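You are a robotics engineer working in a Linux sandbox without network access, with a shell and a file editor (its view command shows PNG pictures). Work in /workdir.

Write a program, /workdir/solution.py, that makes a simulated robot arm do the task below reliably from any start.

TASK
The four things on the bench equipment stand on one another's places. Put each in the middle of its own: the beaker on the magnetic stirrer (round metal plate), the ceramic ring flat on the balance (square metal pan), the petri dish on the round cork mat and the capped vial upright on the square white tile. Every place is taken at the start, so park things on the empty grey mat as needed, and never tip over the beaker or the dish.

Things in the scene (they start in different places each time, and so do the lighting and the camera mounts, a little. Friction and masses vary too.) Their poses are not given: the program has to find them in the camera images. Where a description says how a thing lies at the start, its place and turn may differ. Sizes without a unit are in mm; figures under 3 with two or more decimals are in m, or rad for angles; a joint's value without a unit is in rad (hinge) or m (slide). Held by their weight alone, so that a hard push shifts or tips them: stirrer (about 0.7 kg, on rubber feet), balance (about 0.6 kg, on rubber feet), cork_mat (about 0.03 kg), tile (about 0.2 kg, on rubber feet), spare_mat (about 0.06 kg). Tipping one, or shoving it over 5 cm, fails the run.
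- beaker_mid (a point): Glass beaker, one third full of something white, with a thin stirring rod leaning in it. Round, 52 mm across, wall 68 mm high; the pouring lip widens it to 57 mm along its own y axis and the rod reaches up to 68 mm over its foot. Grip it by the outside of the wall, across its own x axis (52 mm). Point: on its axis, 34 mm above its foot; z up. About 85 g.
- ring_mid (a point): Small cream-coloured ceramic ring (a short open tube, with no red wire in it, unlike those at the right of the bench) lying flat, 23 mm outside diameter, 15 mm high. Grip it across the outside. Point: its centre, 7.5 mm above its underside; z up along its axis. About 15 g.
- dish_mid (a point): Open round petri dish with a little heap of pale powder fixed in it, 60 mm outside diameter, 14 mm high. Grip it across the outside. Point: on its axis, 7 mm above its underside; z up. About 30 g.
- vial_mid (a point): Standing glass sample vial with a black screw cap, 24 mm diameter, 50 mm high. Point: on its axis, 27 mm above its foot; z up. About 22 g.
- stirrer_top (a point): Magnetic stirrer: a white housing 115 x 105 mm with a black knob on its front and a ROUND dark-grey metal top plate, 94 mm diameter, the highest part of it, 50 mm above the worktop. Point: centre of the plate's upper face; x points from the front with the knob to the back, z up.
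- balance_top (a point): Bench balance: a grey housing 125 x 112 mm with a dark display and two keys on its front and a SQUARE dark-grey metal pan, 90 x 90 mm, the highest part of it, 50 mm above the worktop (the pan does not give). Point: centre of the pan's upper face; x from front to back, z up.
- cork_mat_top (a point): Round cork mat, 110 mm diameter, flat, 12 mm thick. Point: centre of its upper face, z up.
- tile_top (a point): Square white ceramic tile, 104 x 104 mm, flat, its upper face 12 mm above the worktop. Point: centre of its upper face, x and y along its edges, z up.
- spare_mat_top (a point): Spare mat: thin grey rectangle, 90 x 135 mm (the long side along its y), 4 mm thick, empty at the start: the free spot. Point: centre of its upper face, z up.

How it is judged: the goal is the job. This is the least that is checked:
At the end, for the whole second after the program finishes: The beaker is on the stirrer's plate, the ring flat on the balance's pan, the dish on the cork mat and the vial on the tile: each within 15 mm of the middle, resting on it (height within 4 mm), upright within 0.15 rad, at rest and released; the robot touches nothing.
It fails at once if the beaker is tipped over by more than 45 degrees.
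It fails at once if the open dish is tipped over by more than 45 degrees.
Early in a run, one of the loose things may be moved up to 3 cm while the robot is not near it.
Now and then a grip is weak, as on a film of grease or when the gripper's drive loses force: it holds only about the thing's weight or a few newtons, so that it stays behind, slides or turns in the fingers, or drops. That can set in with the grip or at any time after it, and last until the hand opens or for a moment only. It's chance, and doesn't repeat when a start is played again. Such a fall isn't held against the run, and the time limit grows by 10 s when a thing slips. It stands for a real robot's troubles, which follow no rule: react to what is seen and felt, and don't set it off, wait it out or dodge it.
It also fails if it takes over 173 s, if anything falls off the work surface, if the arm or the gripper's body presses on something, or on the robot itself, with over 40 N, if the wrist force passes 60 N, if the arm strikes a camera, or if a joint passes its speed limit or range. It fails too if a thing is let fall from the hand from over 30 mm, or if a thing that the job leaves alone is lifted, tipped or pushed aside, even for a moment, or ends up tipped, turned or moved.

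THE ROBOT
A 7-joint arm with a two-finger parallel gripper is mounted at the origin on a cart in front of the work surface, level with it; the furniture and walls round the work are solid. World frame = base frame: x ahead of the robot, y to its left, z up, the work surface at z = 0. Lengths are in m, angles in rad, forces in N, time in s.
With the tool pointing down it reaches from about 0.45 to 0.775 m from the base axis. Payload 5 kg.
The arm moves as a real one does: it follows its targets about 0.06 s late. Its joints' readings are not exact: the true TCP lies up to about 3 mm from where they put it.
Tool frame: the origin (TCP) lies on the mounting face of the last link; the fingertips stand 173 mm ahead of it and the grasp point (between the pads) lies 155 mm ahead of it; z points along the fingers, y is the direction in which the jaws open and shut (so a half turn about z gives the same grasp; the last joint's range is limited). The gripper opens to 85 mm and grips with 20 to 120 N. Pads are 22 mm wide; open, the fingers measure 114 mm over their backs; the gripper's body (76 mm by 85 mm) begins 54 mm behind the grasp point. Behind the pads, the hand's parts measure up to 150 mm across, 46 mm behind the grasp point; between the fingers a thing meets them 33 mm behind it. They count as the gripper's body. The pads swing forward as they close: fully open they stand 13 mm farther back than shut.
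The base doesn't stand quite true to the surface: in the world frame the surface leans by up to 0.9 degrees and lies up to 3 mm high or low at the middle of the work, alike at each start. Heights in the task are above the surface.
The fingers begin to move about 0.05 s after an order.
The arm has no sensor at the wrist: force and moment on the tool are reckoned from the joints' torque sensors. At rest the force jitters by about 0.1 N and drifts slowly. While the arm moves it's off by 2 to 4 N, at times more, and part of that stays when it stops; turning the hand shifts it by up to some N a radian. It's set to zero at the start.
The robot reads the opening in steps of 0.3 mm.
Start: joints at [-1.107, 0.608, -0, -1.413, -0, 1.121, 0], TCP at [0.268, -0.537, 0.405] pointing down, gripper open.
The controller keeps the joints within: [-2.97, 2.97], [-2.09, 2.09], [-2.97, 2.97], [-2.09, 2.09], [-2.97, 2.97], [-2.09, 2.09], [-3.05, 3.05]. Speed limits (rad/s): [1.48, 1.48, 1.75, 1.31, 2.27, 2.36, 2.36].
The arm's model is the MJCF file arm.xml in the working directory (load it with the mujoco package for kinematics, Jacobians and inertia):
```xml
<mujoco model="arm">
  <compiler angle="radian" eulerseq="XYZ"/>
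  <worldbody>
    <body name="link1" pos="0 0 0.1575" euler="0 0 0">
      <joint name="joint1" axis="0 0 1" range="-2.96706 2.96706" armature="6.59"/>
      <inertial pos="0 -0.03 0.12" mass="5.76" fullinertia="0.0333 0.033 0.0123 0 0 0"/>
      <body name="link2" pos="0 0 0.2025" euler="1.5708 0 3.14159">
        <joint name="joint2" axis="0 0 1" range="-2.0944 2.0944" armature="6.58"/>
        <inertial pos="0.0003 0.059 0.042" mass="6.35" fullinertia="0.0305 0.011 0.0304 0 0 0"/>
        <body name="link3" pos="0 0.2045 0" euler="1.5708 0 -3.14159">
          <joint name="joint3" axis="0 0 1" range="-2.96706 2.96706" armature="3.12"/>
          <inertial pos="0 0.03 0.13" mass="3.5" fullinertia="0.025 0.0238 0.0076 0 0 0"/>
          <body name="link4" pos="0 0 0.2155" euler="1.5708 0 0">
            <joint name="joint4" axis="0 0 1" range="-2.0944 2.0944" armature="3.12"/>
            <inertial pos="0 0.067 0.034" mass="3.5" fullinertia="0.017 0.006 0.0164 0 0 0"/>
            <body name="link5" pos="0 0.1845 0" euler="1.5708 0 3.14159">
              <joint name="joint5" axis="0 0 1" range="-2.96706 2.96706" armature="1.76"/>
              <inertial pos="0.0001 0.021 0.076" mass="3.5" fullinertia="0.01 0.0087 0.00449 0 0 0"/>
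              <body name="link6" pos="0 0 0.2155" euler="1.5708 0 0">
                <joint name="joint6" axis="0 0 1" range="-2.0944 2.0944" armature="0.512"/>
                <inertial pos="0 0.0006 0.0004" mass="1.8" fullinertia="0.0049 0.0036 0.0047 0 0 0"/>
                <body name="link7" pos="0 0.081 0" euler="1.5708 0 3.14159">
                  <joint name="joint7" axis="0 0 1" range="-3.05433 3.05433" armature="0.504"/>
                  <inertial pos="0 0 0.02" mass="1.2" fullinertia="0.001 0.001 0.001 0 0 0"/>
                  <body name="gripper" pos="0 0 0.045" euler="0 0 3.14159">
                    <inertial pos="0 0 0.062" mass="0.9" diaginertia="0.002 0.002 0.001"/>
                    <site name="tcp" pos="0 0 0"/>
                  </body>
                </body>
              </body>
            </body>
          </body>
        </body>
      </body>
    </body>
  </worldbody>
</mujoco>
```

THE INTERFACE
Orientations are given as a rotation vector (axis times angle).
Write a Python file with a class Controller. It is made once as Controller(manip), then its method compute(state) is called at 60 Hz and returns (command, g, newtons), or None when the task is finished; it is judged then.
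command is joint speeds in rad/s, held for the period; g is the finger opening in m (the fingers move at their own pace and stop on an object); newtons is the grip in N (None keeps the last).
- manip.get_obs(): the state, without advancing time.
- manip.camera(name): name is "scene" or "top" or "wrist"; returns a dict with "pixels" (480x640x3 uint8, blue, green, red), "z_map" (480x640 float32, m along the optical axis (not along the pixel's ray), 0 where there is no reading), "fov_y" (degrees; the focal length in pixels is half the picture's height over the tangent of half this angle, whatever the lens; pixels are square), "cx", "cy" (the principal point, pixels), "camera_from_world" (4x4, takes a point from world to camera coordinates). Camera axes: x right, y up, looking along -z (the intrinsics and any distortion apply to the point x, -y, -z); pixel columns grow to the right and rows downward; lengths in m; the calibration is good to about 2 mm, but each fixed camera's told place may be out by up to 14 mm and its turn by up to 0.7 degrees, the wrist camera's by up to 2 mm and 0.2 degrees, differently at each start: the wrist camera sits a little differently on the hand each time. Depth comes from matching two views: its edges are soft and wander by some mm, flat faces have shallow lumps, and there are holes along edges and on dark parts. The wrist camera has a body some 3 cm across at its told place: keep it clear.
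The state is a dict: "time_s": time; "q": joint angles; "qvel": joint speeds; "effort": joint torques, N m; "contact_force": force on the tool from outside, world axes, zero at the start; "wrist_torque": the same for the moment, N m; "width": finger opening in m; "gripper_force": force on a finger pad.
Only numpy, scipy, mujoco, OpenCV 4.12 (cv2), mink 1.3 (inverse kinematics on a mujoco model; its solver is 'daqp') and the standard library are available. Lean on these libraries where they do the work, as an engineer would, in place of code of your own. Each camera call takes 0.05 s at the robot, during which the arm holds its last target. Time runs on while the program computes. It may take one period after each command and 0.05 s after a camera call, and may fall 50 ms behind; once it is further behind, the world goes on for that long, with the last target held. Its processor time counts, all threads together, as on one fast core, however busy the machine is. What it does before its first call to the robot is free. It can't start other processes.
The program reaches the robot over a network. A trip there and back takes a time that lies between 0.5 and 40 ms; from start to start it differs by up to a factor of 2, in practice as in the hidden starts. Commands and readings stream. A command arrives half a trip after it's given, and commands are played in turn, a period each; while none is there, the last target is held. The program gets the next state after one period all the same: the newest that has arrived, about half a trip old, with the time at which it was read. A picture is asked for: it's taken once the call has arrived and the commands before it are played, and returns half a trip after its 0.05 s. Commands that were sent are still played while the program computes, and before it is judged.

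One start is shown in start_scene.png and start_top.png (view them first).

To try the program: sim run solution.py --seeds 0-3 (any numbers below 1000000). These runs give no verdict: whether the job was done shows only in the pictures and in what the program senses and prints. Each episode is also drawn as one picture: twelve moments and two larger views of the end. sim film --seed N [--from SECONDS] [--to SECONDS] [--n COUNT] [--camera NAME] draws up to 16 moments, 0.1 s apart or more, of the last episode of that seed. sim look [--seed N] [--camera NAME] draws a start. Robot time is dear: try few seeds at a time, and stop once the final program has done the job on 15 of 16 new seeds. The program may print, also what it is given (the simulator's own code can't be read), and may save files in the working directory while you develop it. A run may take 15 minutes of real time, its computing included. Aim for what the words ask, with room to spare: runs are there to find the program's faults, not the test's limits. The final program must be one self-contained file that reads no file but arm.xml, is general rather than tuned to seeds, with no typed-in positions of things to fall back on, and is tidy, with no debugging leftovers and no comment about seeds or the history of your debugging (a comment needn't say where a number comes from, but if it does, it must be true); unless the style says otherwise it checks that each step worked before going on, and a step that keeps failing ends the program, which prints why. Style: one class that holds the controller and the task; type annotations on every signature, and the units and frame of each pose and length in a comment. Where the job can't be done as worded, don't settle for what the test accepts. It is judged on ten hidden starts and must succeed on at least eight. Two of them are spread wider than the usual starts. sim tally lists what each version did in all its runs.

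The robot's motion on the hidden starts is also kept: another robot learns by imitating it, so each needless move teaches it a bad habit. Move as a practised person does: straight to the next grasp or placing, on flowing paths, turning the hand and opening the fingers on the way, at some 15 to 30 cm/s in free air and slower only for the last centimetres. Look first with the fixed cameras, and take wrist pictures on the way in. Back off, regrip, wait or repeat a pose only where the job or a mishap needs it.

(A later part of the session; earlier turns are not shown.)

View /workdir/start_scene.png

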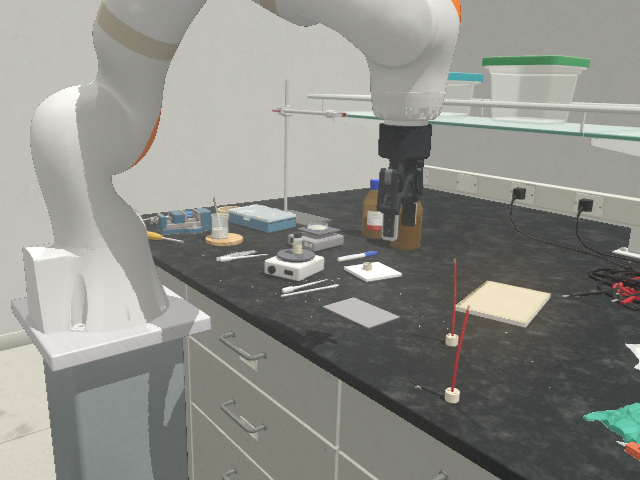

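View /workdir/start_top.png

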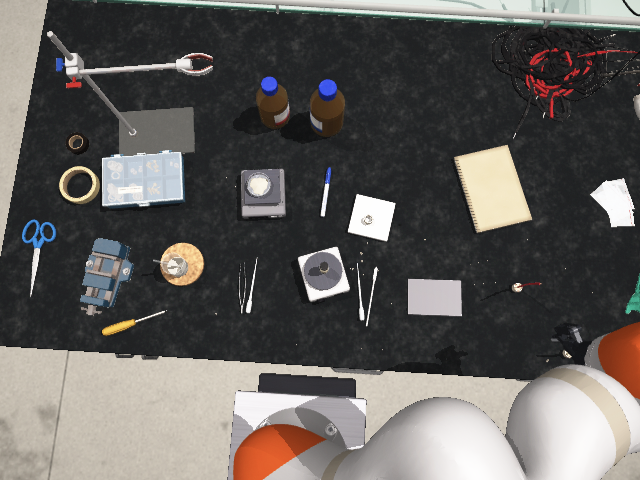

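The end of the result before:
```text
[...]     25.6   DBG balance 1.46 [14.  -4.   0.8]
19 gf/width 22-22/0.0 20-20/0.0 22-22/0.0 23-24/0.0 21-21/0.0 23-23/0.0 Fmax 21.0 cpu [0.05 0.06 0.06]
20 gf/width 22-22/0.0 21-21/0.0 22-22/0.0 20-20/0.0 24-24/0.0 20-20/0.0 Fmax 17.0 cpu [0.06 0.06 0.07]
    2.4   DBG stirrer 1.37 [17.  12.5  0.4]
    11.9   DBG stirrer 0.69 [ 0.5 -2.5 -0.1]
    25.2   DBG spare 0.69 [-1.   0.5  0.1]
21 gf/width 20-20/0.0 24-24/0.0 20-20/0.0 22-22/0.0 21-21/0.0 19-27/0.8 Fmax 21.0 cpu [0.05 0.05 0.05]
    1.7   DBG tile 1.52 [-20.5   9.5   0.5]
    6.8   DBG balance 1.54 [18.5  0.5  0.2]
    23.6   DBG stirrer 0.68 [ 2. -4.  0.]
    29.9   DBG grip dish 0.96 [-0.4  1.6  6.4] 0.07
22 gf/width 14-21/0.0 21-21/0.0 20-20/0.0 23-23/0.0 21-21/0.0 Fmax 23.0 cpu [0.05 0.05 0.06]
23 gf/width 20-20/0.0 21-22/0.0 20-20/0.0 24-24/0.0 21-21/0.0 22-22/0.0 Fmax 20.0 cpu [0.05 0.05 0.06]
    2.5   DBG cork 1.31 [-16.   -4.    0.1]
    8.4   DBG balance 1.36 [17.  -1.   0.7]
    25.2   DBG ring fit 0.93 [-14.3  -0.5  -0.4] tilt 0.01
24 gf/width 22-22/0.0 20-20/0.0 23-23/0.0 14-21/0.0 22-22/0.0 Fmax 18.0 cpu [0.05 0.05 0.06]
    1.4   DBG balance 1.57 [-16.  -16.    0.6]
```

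```bash
cd /workdir && cat -n solution.py | sed -n 1,620p
```

```bash
cd /workdir && cat -n solution.py | sed -n 620,1300p
```

```bash
cd /workdir && ls; cat devtail.py u.py plot.py off.py t.py; ls data pics | head -150
```

```text
     1	"""Put a beaker, a ring, a dish and a vial each on its own place.
     2	
     3	The top camera finds the places and tells what stands on each. Every move is one arch to the
     4	thing and one arch to its place, with a wrist picture on the way in to each. A thing that slips
     5	is looked for, gripped again and, if it has fallen over, stood up.
     6	
     7	Unless a comment says otherwise, lengths are in m, angles in rad, forces in N and times in s, and
     8	positions are in the world frame:
     9	  * the "tip" is the point on the tool's axis where the shut fingertips end;
    10	  * a hand pose is [x, y, z, yaw, pitch, opening]: the tip, the heading of the tool's x axis, the
    11	    turn about the tool's y axis (0 points down) and the finger opening;
    12	  * a place's pose is [x, y, z, yaw] of the middle of its upper face;
    13	  * a thing's pose is [x, y, z, heading, tilt]: the middle of its foot, and which way and how far
    14	    its axis leans. For the upright beaker the heading is that of its own y axis;
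    15	  * an obstacle is an upright post [x, y, z of its top, radius].
    16	"""
    17	import itertools
    18	from collections import deque
    19	from typing import Any, Callable, Generator, Optional
    20	
    21	import cv2
    22	import mink
    23	import mujoco
    24	import numpy as np
    25	from scipy.linalg import null_space
    26	from scipy.ndimage import gaussian_filter1d
    27	from scipy.optimize import least_squares
    28	from scipy.spatial import KDTree
    29	from scipy.spatial.transform import Rotation
    30	
    31	Array = np.ndarray
    32	Picture = dict[str, Any]
    33	Steps = Generator[Array, None, Any]  # yields joint speeds in rad/s, one set per period
    34	
    35	PERIOD = 1 / 60  # s
    36	ATTEMPTS = 5  # mishaps with one thing after which the program ends
    37	UPSIDE_DOWN = "has landed upside down"  # the one mishap that no retry can mend
    38	CENTRED = 0.008  # m from the middle of a place within which a thing is left standing
    39	
    40	# The things: m in the thing's own frame, heights above its foot.
    41	HOME = {"beaker": "stirrer", "ring": "balance", "dish": "cork", "vial": "tile"}
    42	DIAMETER = {"beaker": 0.052, "ring": 0.023, "dish": 0.060, "vial": 0.024}
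    43	HEIGHT = {"beaker": 0.068, "ring": 0.015, "dish": 0.014, "vial": 0.054}
    44	TALLEST = {**HEIGHT, "beaker": 0.116}  # with the rod, as the cameras see it
    45	GRIP_AT = {"beaker": 0.040, "ring": 0.0035, "dish": 0.0035, "vial": 0.020}  # of the fingertips
    46	RIM = {"beaker": 0.053, "ring": 0.024, "dish": 0.062, "vial": 0.022}  # diameter in depth pictures
    47	PROFILE = {  # the surface as a line of (radius, height) points, in mm
    48	    "beaker": [(0, 26), (24.3, 26), (24.3, 67.5), (25.3, 67.5), (25.3, 0), (0, 0)],
    49	    "ring": [(8.7, 0), (8.7, 14.7), (11.3, 14.7), (11.3, 0), (8.7, 0)],
    50	    "dish": [(0, 7.7), (6, 7.2), (22, 1.5), (28.3, 1.5), (28.3, 13.5), (29.8, 13.5),
    51	             (29.8, 0), (0, 0)],
    52	    "vial": [(0, 54.4), (10, 54.4), (10, 39), (12, 37), (12, 0), (0, 0)]}
    53	UPRIGHT = {"beaker": 0.10, "ring": 0.25, "dish": 0.10, "vial": 0.10}  # rad of tilt taken as none
    54	GOOD_FIT = {"beaker": 0.55, "ring": 0.76, "dish": 0.7, "vial": 0.77}  # share of points on it
    55	ROD_TO_LIP = np.radians(11.5)  # from the rod's heading to the beaker's y axis
    56	TALL_AREA = {"beaker": 0.0026, "ring": 0.0, "dish": 0.0, "vial": 0.0006}  # m^2 seen from the top
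    57	PALE_AREA = {"ring": 0.0004, "dish": 0.0016}  # m^2 seen from the top on a dark plate
    58	MARK = {  # a disc that stands out on the thing's own place: Lab weights, diameter, height
    59	    "beaker": ((1, 0, 0), 0.046, 0.026), "ring": ((0.3, 0, 3), 0.024, 0.012),
    60	    "dish": ((0, -2, -2), 0.060, 0.007), "vial": ((-1, 0, 0), 0.020, 0.054)}
    61	
    62	# The places: m in the place's own frame. One size is a diameter, two are a rectangle's sides.
    63	OUTLINE = {"stirrer": (0.094,), "balance": (0.090, 0.090), "cork": (0.110,),
    64	           "tile": (0.104, 0.104), "spare": (0.090, 0.135)}
    65	LEVEL = {"stirrer": 0.050, "balance": 0.050, "cork": 0.012, "tile": 0.012, "spare": 0.004}
    66	HOUSED = ("stirrer", "balance")
    67	HOUSING = (0.120, 0.110)  # between the footprints of the two
    68	HOUSING_RADIUS = 0.085
    69	
    70	# The hand: m in the tool frame.
    71	TIP = 0.173  # ahead of the TCP
    72	MAX_OPENING = 0.085
    73	PAD_HALF_WIDTH = 0.011
    74	FINGER_GAP = 0.014  # between each pad and a thing while coming and going
    75	HAND_BALLS = [  # balls that cover the hand: x, y, z from the tip, and radius
    76	    (0, 0.007, -0.013, 0.013), (0, -0.007, -0.013, 0.013),  # the fingertips when shut
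    77	    (0, 0.052, -0.068, 0.025), (0, -0.052, -0.068, 0.025), (0, 0, -0.105, 0.05),  # knuckles, body
    78	    (0.066, -0.012, -0.142, 0.025), (0, 0, -0.215, 0.062), (0, 0, -0.299, 0.085)]  # camera, wrist
    79	MAX_PITCH = np.radians(55)
    80	GRIP, BUMP, TOUCH = 20.0, 14.0, 3.0  # N
    81	
    82	# The motion of the tip.
    83	CRUISE, CLOSING_IN, LOOKING, CREEP = 0.28, 0.17, 0.11, 0.008  # m/s
    84	ACCELERATION = 0.8  # m/s^2
    85	JOINT_SPEED = 0.7 * np.array([1.48, 1.48, 1.75, 1.31, 2.27, 2.36, 2.36])  # rad/s
    86	PATH_METRIC = np.array([1, 1, 1, 0.15, 0.25, 0])  # m of path per unit of each hand pose entry
    87	TURNS = np.radians(np.arange(-180, 181, 15))  # changes of yaw to choose from
    88	STEP = 0.001  # m between the hand poses of a path
    89	MARGIN = 0.015  # m kept from obstacles
    90	NEAREST, FARTHEST = 0.45, 0.72  # m from the base axis, between which paths keep on the way
    91	REACH = (0.38, 0.81)  # m from the base axis within which things are looked for
    92	BENCH_EDGE = 0.24  # m, the x beyond which the worktop lies
    93	OVERHEAD = 0.22  # m, a height of the tip that clears everything within reach
    94	
    95	
    96	class Controller:
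    97	    """Finds the places and the things on them, plans the moves and carries them out."""
    98	
    99	    def __init__(self, manip: Any) -> None:
   100	        self.manip = manip
   101	        spec = mujoco.MjSpec.from_file("arm.xml")
   102	        spec.body("gripper").add_site(name="tip", pos=[0, 0, TIP])
   103	        model = spec.compile()
   104	        self.arm = mink.Configuration(model)  # at the commanded joint angles
   105	        self.trial_arm = mink.Configuration(model)
   106	        self.tip_task = mink.FrameTask("tip", "site", position_cost=10.0, orientation_cost=1.0)
   107	        self.elbow_task = mink.PostureTask(model, cost=[0, 0, 0.1, 0, 0, 0, 0])
   108	        self.elbow_task.set_target(np.zeros(7))
   109	        self.limits = [mink.ConfigurationLimit(model, gain=0.5, min_distance_from_limits=0.025)]
   110	
   111	        self.state: dict[str, Any] = {}
   112	        self.forces: deque[Array] = deque(maxlen=20)  # the latest readings, world axes
   113	        self.least_grip = 0.0  # N on a pad since the held thing was last seen
   114	        self.pose = np.zeros(6)  # commanded hand pose
   115	        self.speed = 0.0  # m/s along the path
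   116	        self.mount = np.eye(4)  # 4x4, wrist camera frame to tool axes at the tip
   117	        self.held: Optional[str] = None
   118	        self.held_foot = np.zeros(3)  # the held thing's foot from the tip, tool axes
   119	        self.held_axis = np.zeros(3)  # the held thing's axis, tool axes
   120	
   121	        self.places: dict[str, Array] = {}
   122	        self.measured: set[str] = set()  # places that the wrist camera has located
   123	        self.parking = np.zeros(2)  # xy from the spare mat's middle to where things are parked
   124	        self.things: dict[str, Array] = {}
   125	        self.stands_on: dict[str, Optional[str]] = {}
   126	        self.done: set[str] = set()  # things seen standing in the middle of their own places
   127	        self.doubted: set[str] = set()  # things that were taken up again after being done
   128	        self.missing: set[str] = set()  # things to look for before they can be gripped
   129	        self.clutter = np.zeros((0, 4))  # obstacles that the job leaves alone
   130	        self.nearby = np.zeros((0, 4))  # obstacles round a thing that has fallen
   131	        self.first_view: Picture = {}  # the top camera's picture of the start
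   132	        self.first_places: dict[str, Array] = {}  # the places' poses as the top camera sees them
   133	        self.job = self._run()
   134	
   135	    def compute(self, state: dict[str, Any]) -> Optional[tuple[Array, float, float]]:
   136	        self.state = state
   137	        self.forces.append(np.array(state["contact_force"]))
   138	        self.least_grip = min(self.least_grip, state["gripper_force"])
   139	        command = next(self.job, None)
   140	        if command is None:
   141	            return None
   142	        return command, 0.0 if self.held else float(self.pose[5]), GRIP
   143	
   144	    def _say(self, text: str) -> None:
   145	        print(f"{self.state['time_s']:6.2f} s  {text}")
   146	
   147	    # ---------------------------------------------------------------- the task
   148	
   149	    def _run(self) -> Steps:
   150	        self.arm.update(self.state["q"])
   151	        hand = self.arm.get_transform_frame_to_world("tip", "site").as_matrix()
   152	        self.pose = np.r_[hand[:3, 3], np.arctan2(hand[1, 0], hand[0, 0]), 0, MAX_OPENING]
   153	        if not any(self._survey() for _ in range(ATTEMPTS)):
   154	            self._say("giving up: the top camera does not show all five places")
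   155	            return
   156	        mishaps = dict.fromkeys(HOME, 0)
   157	        while moves := self._plan(self.stands_on, self.done, self.pose[:2])[1]:
   158	            name, place = moves[0]
   159	            self._say(f"{name} to {place}")
   160	            while trouble := (yield from self._move(name, place)):
   161	                self._say(f"{name}: {trouble}")
   162	                mishaps[name] += 1
   163	                if mishaps[name] >= ATTEMPTS or trouble == UPSIDE_DOWN:
   164	                    self._say(f"giving up: the {name} cannot be moved")
   165	                    yield from self._rise(self._leaving_height() + MARGIN)
   166	                    return
   167	            self._recheck_done()
   168	            if place == HOME[name]:
   169	                self.done.add(name)
   170	        yield from self._rise(self._leaving_height() + MARGIN)
   171	        self._say("all four things stand on their own places" if len(self.done) == len(HOME)
   172	                  else "giving up: no place is free")
   173	
   174	    def _plan(self, stands_on: dict[str, Optional[str]], done: set[str],
   175	              start: Array) -> tuple[float, list[tuple[str, str]]]:
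   176	        """The shortest list of (thing, place) moves from xy `start`, after its length."""
   177	        waiting = [name for name in HOME if name not in done]
   178	        options = [(name, HOME[name]) for name in waiting
   179	                   if all(stands_on[other] != HOME[name] for other in HOME if other != name)]
   180	        if not options and "spare" not in stands_on.values():
   181	            options = [(name, "spare") for name in waiting if stands_on[name]]
   182	        plans = []
   183	        for name, place in options:
   184	            parked = stands_on[name] != self.stands_on[name]
   185	            source = self.places["spare"][:2] if parked else self.things[name][:2]
   186	            target = self.places[place][:2]
   187	            length, rest = self._plan({**stands_on, name: place},
   188	                                      done | {name} if place == HOME[name] else done, target)
   189	            length += np.linalg.norm(source - start) + np.linalg.norm(target - source)
   190	            plans.append((length, [(name, place), *rest]))
   191	        return min(plans, default=(0.0, []))
   192	
   193	    def _move(self, name: str, place: str) -> Steps:
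   194	        """Try once to get a thing onto the middle of a place. Returns the trouble, if any."""
   195	        if name in self.missing:
   196	            if not (yield from self._search(name)):
   197	                return "not found within reach"
   198	            if self.things[name][4] > 2.2:
   199	                return UPSIDE_DOWN
   200	            if self._settled(name, place):
   201	                self.missing.remove(name)
   202	                return None
   203	        trouble = None if self.held else (yield from self._pick(name, place))
   204	        self.missing.discard(name)
   205	        if self.held:
   206	            trouble = yield from self._put(name, place)
   207	        if trouble and not self.held:
   208	            self.missing.add(name)
   209	        return trouble
   210	
   211	    def _settled(self, name: str, place: str) -> bool:
   212	        """Whether a thing was last seen upright in the middle of a place."""
   213	        pose = self.things[name]
   214	        limit = 2 * CENTRED if place == "spare" else CENTRED
   215	        return bool(pose[4] == 0 and np.linalg.norm(pose[:3] - self._spot(place)) < limit)
   216	
   217	    def _spot(self, place: str) -> Array:
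   218	        """The point on a place where a thing's foot belongs."""
   219	        return self.places[place][:3] + np.r_[self.parking * (place == "spare"), 0]
   220	
   221	    def _pick(self, name: str, place: str) -> Steps:
   222	        """Go to a thing, locate it on the way in and grip it, unless it is on `place` already."""
   223	        goal = self._grasp_pose(name, self.pose[3])
   224	        entry = self._top(name, self.things[name]) + MARGIN
   225	        path = self._arch(goal, entry, name)
   226	        look = self._look_index(path, entry - goal[2] + (0.11 if name == "beaker" else 0.07))
   227	        if not (yield from self._follow(path[:look + 1], self._bumped, CRUISE, LOOKING)):
   228	            return "bumped on the way to it"
   229	        if not self._locate(name, self._wrist_picture(), 0.06):
   230	            self.speed = 0.0
   231	            return "not where it was"
   232	        if self._settled(name, place):
   233	            self.speed = 0.0
   234	            return None
   235	        goal = self._grasp_pose(name, goal[3])
   236	        walls = self.nearby[self.nearby[:, 2] > goal[2] + 0.008]
   237	        if self._lift_needed(goal, name) > 0.002 or self._intrusion(goal[None], walls, -0.004)[0]:
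   238	            self.speed = 0.0
   239	            return "no room for the hand"
   240	        path = self._bend(path[look:], goal, self._top(name, self.things[name]) + MARGIN)
   241	        if not (yield from self._follow(path, self._bumped, CLOSING_IN)):
   242	            return "bumped while reaching round it"
   243	
   244	        self.held = name
   245	        self._note_grip(self.pose[:3], self._rotation(self.pose), self.things[name])
< truncated lines 246-379 >
...taticmethod
   380	    def _top(name: str, thing: Array) -> float:
   381	        """The z of a thing's highest point."""
   382	        _, _, foot, _, tilt = thing
   383	        return foot + TALLEST[name] * max(np.cos(tilt), 0) + DIAMETER[name] / 2 * np.sin(tilt)
   384	
   385	    @staticmethod
   386	    def _bottom(name: str, thing: Array) -> float:
   387	        """The z of a thing's lowest point."""
   388	        _, _, foot, _, tilt = thing
   389	        return foot + HEIGHT[name] * min(np.cos(tilt), 0) - DIAMETER[name] / 2 * np.sin(tilt)
   390	
   391	    @staticmethod
   392	    def _swing(opening: float) -> float:
   393	        """How far the fingertips stand behind the tip at a finger opening."""
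   394	        link, pivot = 0.0575, 0.0055  # a pad's arc: its radius, and its centre off the tool's axis
   395	        shut, opened = np.sqrt(link ** 2 - (np.array([0, opening / 2]) - pivot) ** 2)
   396	        return float(shut - opened)
   397	
   398	    def _note_grip(self, tip: Array, rotation: Array, thing: Array) -> None:
   399	        """Keep a thing's pose relative to a hand; the pads keep its axis parallel to them."""
   400	        if self.held == "ring" and self._axis(thing) @ rotation[:, 2] > 0:
   401	            thing = self._end_for_end("ring", thing)
   402	        self.held_foot = (thing[:3] - tip) @ rotation
   403	        axis = self._axis(thing) @ rotation * [1, 0, 1]
   404	        self.held_axis = axis / np.linalg.norm(axis)
   405	
   406	    def _grasp_pose(self, name: str, yaw: float) -> Array:
   407	        """The hand pose in which to shut the fingers on a thing, turned little from `yaw`."""
   408	        thing = self.things[name]
   409	        heading, tilt = thing[3:]
   410	        opening = min(DIAMETER[name] + 2 * FINGER_GAP, MAX_OPENING)
   411	        swing = self._swing(DIAMETER[name])
   412	        if tilt == 0:
   413	            pose = np.r_[thing[:3] + [0, 0, GRIP_AT[name] - swing], yaw, 0, opening]
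   414	            turns = heading - yaw + np.pi * np.arange(-2, 3) if name == "beaker" else TURNS
   415	            return self._off_floor(self._best_turn(pose, turns, name), name)
   416	
   417	        # The hand leans towards a tilted thing's top, so that it can turn the thing upright.
   418	        readings = [thing]
   419	        if name == "ring" and tilt > 1.2:
   420	            readings.append(self._end_for_end(name, thing))
   421	        poses, costs = [], []
   422	        for reading, (share, cost) in itertools.product(readings, ((1, 0), (0.7, 1), (0, 4))):
   423	            heading, tilt = reading[3:]
   424	            lean = share * min(tilt, np.pi / 4)
   425	            axis, downhill = self._axis(reading), self._axis(reading + [0, 0, 0, 0, np.pi / 2])
   426	            if tilt - lean > 1.2:
   427	                tip = self._middle(name, reading) + downhill * 0.0085
   428	            else:
   429	                depth = min(DIAMETER[name] / 2 - 0.0025 - PAD_HALF_WIDTH * np.sin(lean), 0.008)
   430	                tip = (reading[:3] + downhill * depth * np.sin(tilt) ** 2
   431	                       + axis * (GRIP_AT[name] + 0.8 * PAD_HALF_WIDTH * np.sin(tilt - lean)))
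   432	            for half_turns in range(-2, 3):
   433	                pose = np.r_[tip, heading + np.pi * half_turns,
   434	                             lean if half_turns % 2 else -lean, opening]
   435	                pose[:3] += swing * self._rotation(pose)[:, 2]
   436	                poses.append(pose)
   437	                costs.append(cost + abs(pose[3] - yaw) / 2)
   438	        return self._off_floor(self._best_pose(np.array(poses), np.array(costs), name), name)
   439	
   440	    def _fingertip_drop(self, pitch: float, name: str) -> float:
   441	        """How far the lowest corner of the fingertips is below the tip when shut on a thing."""
   442	        return PAD_HALF_WIDTH * abs(np.sin(pitch)) - self._swing(DIAMETER[name]) * np.cos(pitch)
   443	
   444	    def _lift_needed(self, pose: Array, name: str) -> float:
   445	        """By how much a grasp must be raised for the fingertips to miss what is beside a thing."""
   446	        level_axes = Rotation.from_euler("z", pose[3]).as_matrix()
   447	        x, y, _ = np.abs((self.nearby[:, :3] - pose[:3]) @ level_axes).T
   448	        under = (x < PAD_HALF_WIDTH + 0.003) & (y < pose[5] / 2 + FINGER_GAP)
   449	        floor = np.max(self.nearby[under, 2], initial=self._bottom(name, self.things[name]))
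   450	        return floor + 0.0025 + self._fingertip_drop(pose[4], name) - pose[2]
   451	
   452	    def _off_floor(self, pose: Array, name: str) -> Array:
   453	        """A grasp pose, raised as needed but no more than still leaves a good grip."""
   454	        return pose + [0, 0, np.clip(self._lift_needed(pose, name), 0, 0.006), 0, 0, 0]
   455	
   456	    def _setting_pose(self, name: str, place: str, yaw: float) -> Array:
   457	        """The hand pose in which the held thing rests on a place, turned little from `yaw`."""
   458	        upright = np.arctan2(self.held_axis[0], -self.held_axis[2])  # the pitch that stands it up
   459	        pitch = reach_pitch = np.clip(upright, -MAX_PITCH, MAX_PITCH)
   460	        rest, middle = self.held_foot, self._spot(place)
   461	        if abs(upright) > MAX_PITCH + 0.15 and name in ("ring", "vial"):
   462	            # Out of the hand's range: lay it down, pointing so that the next grasp can lean.
   463	            pitch = upright - np.sign(upright) * np.pi / 2
   464	            reach_pitch = -np.sign(upright) * np.pi / 4
   465	            rest = self.held_foot + self.held_axis * HEIGHT[name] / 2
   466	            middle[2] += DIAMETER[name] / 2
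   467	        else:
   468	            middle[2] += DIAMETER[name] / 2 * np.sin(abs(upright - pitch))
   469	        opening = min(DIAMETER[name] + 2 * FINGER_GAP, MAX_OPENING)
   470	        pose = self._best_turn(np.r_[middle + [0, 0, GRIP_AT[name]], yaw, reach_pitch, opening],
   471	                               TURNS, name)
   472	        pose[4] = pitch
   473	        pose[:3] = middle - self._rotation(pose) @ rest
   474	        pose[2] = max(pose[2], self.places[place][2] + self._fingertip_drop(pitch, name) + 0.001)
   475	        return pose
   476	
   477	    def _best_turn(self, pose: Array, turns: Array, name: str) -> Array:
   478	        """A hand pose after the best of several changes of its yaw."""
   479	        return self._best_pose(pose + np.outer(turns, [0, 0, 0, 1, 0, 0]), np.abs(turns), name)
   480	
   481	    def _best_pose(self, poses: Array, costs: Array, name: str) -> Array:
   482	        """Of the hand poses that the arm can take, a cheap one that is clear of obstacles."""
   483	        posts = self._obstacles(name)
   484	        beside = np.linalg.norm(posts[:, :2] - poses[0, :2], axis=1) > posts[:, 3] - 0.02
   485	        posts = np.vstack([posts[beside], self.nearby])
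   486	        if len(self.nearby):  # in a tight spot the fingers may open less
   487	            poses = np.vstack([poses, poses - [0, 0, 0, 0, 0, FINGER_GAP]])
   488	            costs = np.r_[costs, costs + 0.5]
   489	        ranked = poses[np.argsort(costs + 150 * self._intrusion(poses, posts, MARGIN))]
   490	        return next(filter(self._reachable, ranked), ranked[0])
   491	
   492	    def _reachable(self, pose: Array) -> bool:
   493	        """Whether the arm gets to a hand pose clear of its limits and with its wrist bent."""
   494	        if abs(pose[3] - np.arctan2(pose[1], pose[0])) > 2.5:  # the last joint's range
   495	            return False
   496	        if abs(pose[4]) < 0.1:
   497	            return True
   498	        self.trial_arm.update(self.arm.q)
   499	        bow = self._bow(self.pose, pose)
   500	        for share in np.minimum(np.linspace(0, 1.2, 25), 1):
   501	            step = self.pose + share * (pose - self.pose) + 4 * share * (1 - share) * bow
   502	            self.trial_arm.integrate_inplace(self._solve(self.trial_arm, step), PERIOD)
   503	            if self.trial_arm.q[5] < 0.25:
   504	                return False
   505	        spare_range = self.arm.model.jnt_range[:, 1] - np.abs(self.trial_arm.q)
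   506	        return bool(np.linalg.norm(self.tip_task.compute_error(self.trial_arm)) < 0.003
   507	                    and spare_range.min() > 0.06 and self.trial_arm.q[3] < -0.8)
   508	
   509	    # ---------------------------------------------------------------- what is felt
   510	
   511	    def _push(self) -> Array:
   512	        """The recent change of the force on the tool, in which the reading's drift drops out."""
   513	        if len(self.forces) < self.forces.maxlen:
   514	            return np.zeros(3)
   515	        forces = np.array(self.forces)
   516	        return forces[-2:].mean(axis=0) - np.median(forces[:10], axis=0)
   517	
   518	    def _bumped(self) -> bool:
   519	        return bool(np.linalg.norm(self._push()) > BUMP)
   520	
   521	    def _lost(self) -> bool:
   522	        return self.state["width"] < DIAMETER[self.held] - 0.0075
   523	
   524	    def _lost_or_bumped(self) -> bool:
   525	        return self._lost() or self._bumped()
   526	
   527	    def _lost_or_touched(self) -> bool:
   528	        lift = np.array(self.forces)[-8:, 2]
   529	        return self._lost() or bool(lift[-1] - np.median(lift) > TOUCH)
   530	
   531	    def _lowering_upset(self) -> bool:
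   532	        """Whether the thing is lost, has met something, or is held fast after a weak moment."""
   533	        firm_again = self.least_grip < 0.85 * GRIP and self.state["gripper_force"] > 0.95 * GRIP
   534	        return firm_again or self._lost_or_bumped()
   535	
   536	    # ---------------------------------------------------------------- motion
   537	
   538	    @staticmethod
   539	    def _rotation(pose: Array) -> Array:
   540	        """The matrix from tool axes to world axes, for one hand pose or a row of them."""
   541	        angles = np.stack([pose[..., 4], np.full_like(pose[..., 4], np.pi), pose[..., 3]], axis=-1)
   542	        return Rotation.from_euler("yxz", angles).as_matrix()
   543	
   544	    def _solve(self, arm: mink.Configuration, pose: Array) -> Array:
   545	        """The joint speeds (rad/s) that take an arm to a nearby hand pose in one period."""
   546	        self.tip_task.set_target(mink.SE3.from_rotation_and_translation(
   547	            mink.SO3.from_matrix(self._rotation(pose)), pose[:3]))
   548	        return mink.solve_ik(arm, [self.tip_task, self.elbow_task], PERIOD, "daqp",
   549	                             damping=1e-4, limits=self.limits)
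   550	
   551	    def _step(self, pose: Array) -> tuple[Array, float]:
   552	        """Command a hand pose. Returns the joint speeds and their share of JOINT_SPEED."""
   553	        self.pose = pose
   554	        command = self._solve(self.arm, pose)
   555	        load = float(np.max(np.abs(command) / JOINT_SPEED))
   556	        command /= max(load / 1.2, 1)
   557	        self.arm.integrate_inplace(command, PERIOD)
   558	        return command, load
   559	
   560	    @staticmethod
   561	    def _resample(path: Array) -> tuple[Array, Array]:
   562	        """Hand poses at even steps along a path, and the distance covered at each."""
   563	        marks = np.r_[0, np.cumsum(np.linalg.norm(np.diff(path * PATH_METRIC, axis=0), axis=1))]
   564	        even = np.linspace(0, marks[-1], int(marks[-1] / STEP) + 3)
   565	        return np.column_stack([np.interp(even, marks, entry) for entry in path.T]), even
   566	
   567	    def _follow(self, path: Array, stop: Optional[Callable[[], bool]] = None,
   568	                top_speed: float = CRUISE, end_speed: float = 0.0) -> Steps:
   569	        """Move along hand poses, slowing for bends. Returns False if `stop` cut the move short."""
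   570	        path, marks = self._resample(path)
   571	        if marks[-1] < 1e-5:
   572	            return True
   573	        direction = np.gradient(path * PATH_METRIC, marks[1], axis=0)
   574	        curvature = np.linalg.norm(
   575	            gaussian_filter1d(direction, 4, axis=0, order=1, mode="nearest"), axis=1) / marks[1]
   576	        squares = np.minimum(1.5 * ACCELERATION / (curvature + 1e-6), top_speed ** 2)
   577	        squares[-1] = min(squares[-1], end_speed ** 2)
   578	        braking = 2 * ACCELERATION * marks
   579	        squares = np.minimum.accumulate((squares + braking)[::-1])[::-1] - braking
   580	        covered, joint_cap = 0.0, np.inf
   581	        while covered < marks[-1]:
   582	            if stop and stop():
   583	                self.speed = 0.0
   584	                return False
   585	            allowed = np.sqrt(max(np.interp(covered + self.speed * PERIOD / 2, marks, squares), 0))
   586	            self.speed = max(min(self.speed + ACCELERATION * PERIOD, allowed, joint_cap), 0.005)
   587	            covered += self.speed * PERIOD
   588	            command, load = self._step(np.array([np.interp(covered, marks, row) for row in path.T]))
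   589	            joint_cap = self.speed / max(load, 1e-3)
   590	            yield command
   591	        self.speed = min(self.speed, end_speed)
   592	        return True
   593	
   594	    def _hold(self, seconds: float) -> Steps:
   595	        for _ in range(round(seconds / PERIOD)):
   596	            yield self._step(self.pose)[0]
   597	
   598	    def _rise(self, height: float) -> Steps:
   599	        """Lift the tip straight up to z = `height`, if it is lower."""
   600	        lift = [0, 0, max(height - self.pose[2], 0), 0, 0, 0]
   601	        yield from self._follow(np.array([self.pose, self.pose + lift]))
   602	
   603	    def _leaving_height(self) -> float:
   604	        """The z up to which the tip must go straight up before it can curve away."""
   605	        if self.held:  # a thing that stays behind is then not dragged over
   606	            return self.pose[2] + 0.6 * (HEIGHT[self.held] - GRIP_AT[self.held]) + 0.003
   607	        return max([self.pose[2], *(self._top(name, thing) for name, thing in self.things.items()
   608	                                    if np.linalg.norm(thing[:2] - self.pose[:2]) < 0.05)])
   609	
   610	    @staticmethod
   611	    def _bow(start: Array, goal: Array) -> Array:
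   612	        """The shift of the hand pose halfway between two others that keeps it off the base."""
   613	        line = np.linspace(start[:2], goal[:2], 21)
   614	        radii = np.linalg.norm(line, axis=1)
   615	        short = max(min(NEAREST, radii[0], radii[-1]) - radii.min(), 0)
   616	        return np.r_[short * line[10] / radii[10], 0, 0, 0, 0]
   617	
   618	    def _arch(self, goal: Array, entry: float, name: str) -> Array:
   619	        """A short clear path up, across and down to `goal`, vertical below z = `entry`."""
   620	        start, posts = self.pose, self._obstacles(name)
```

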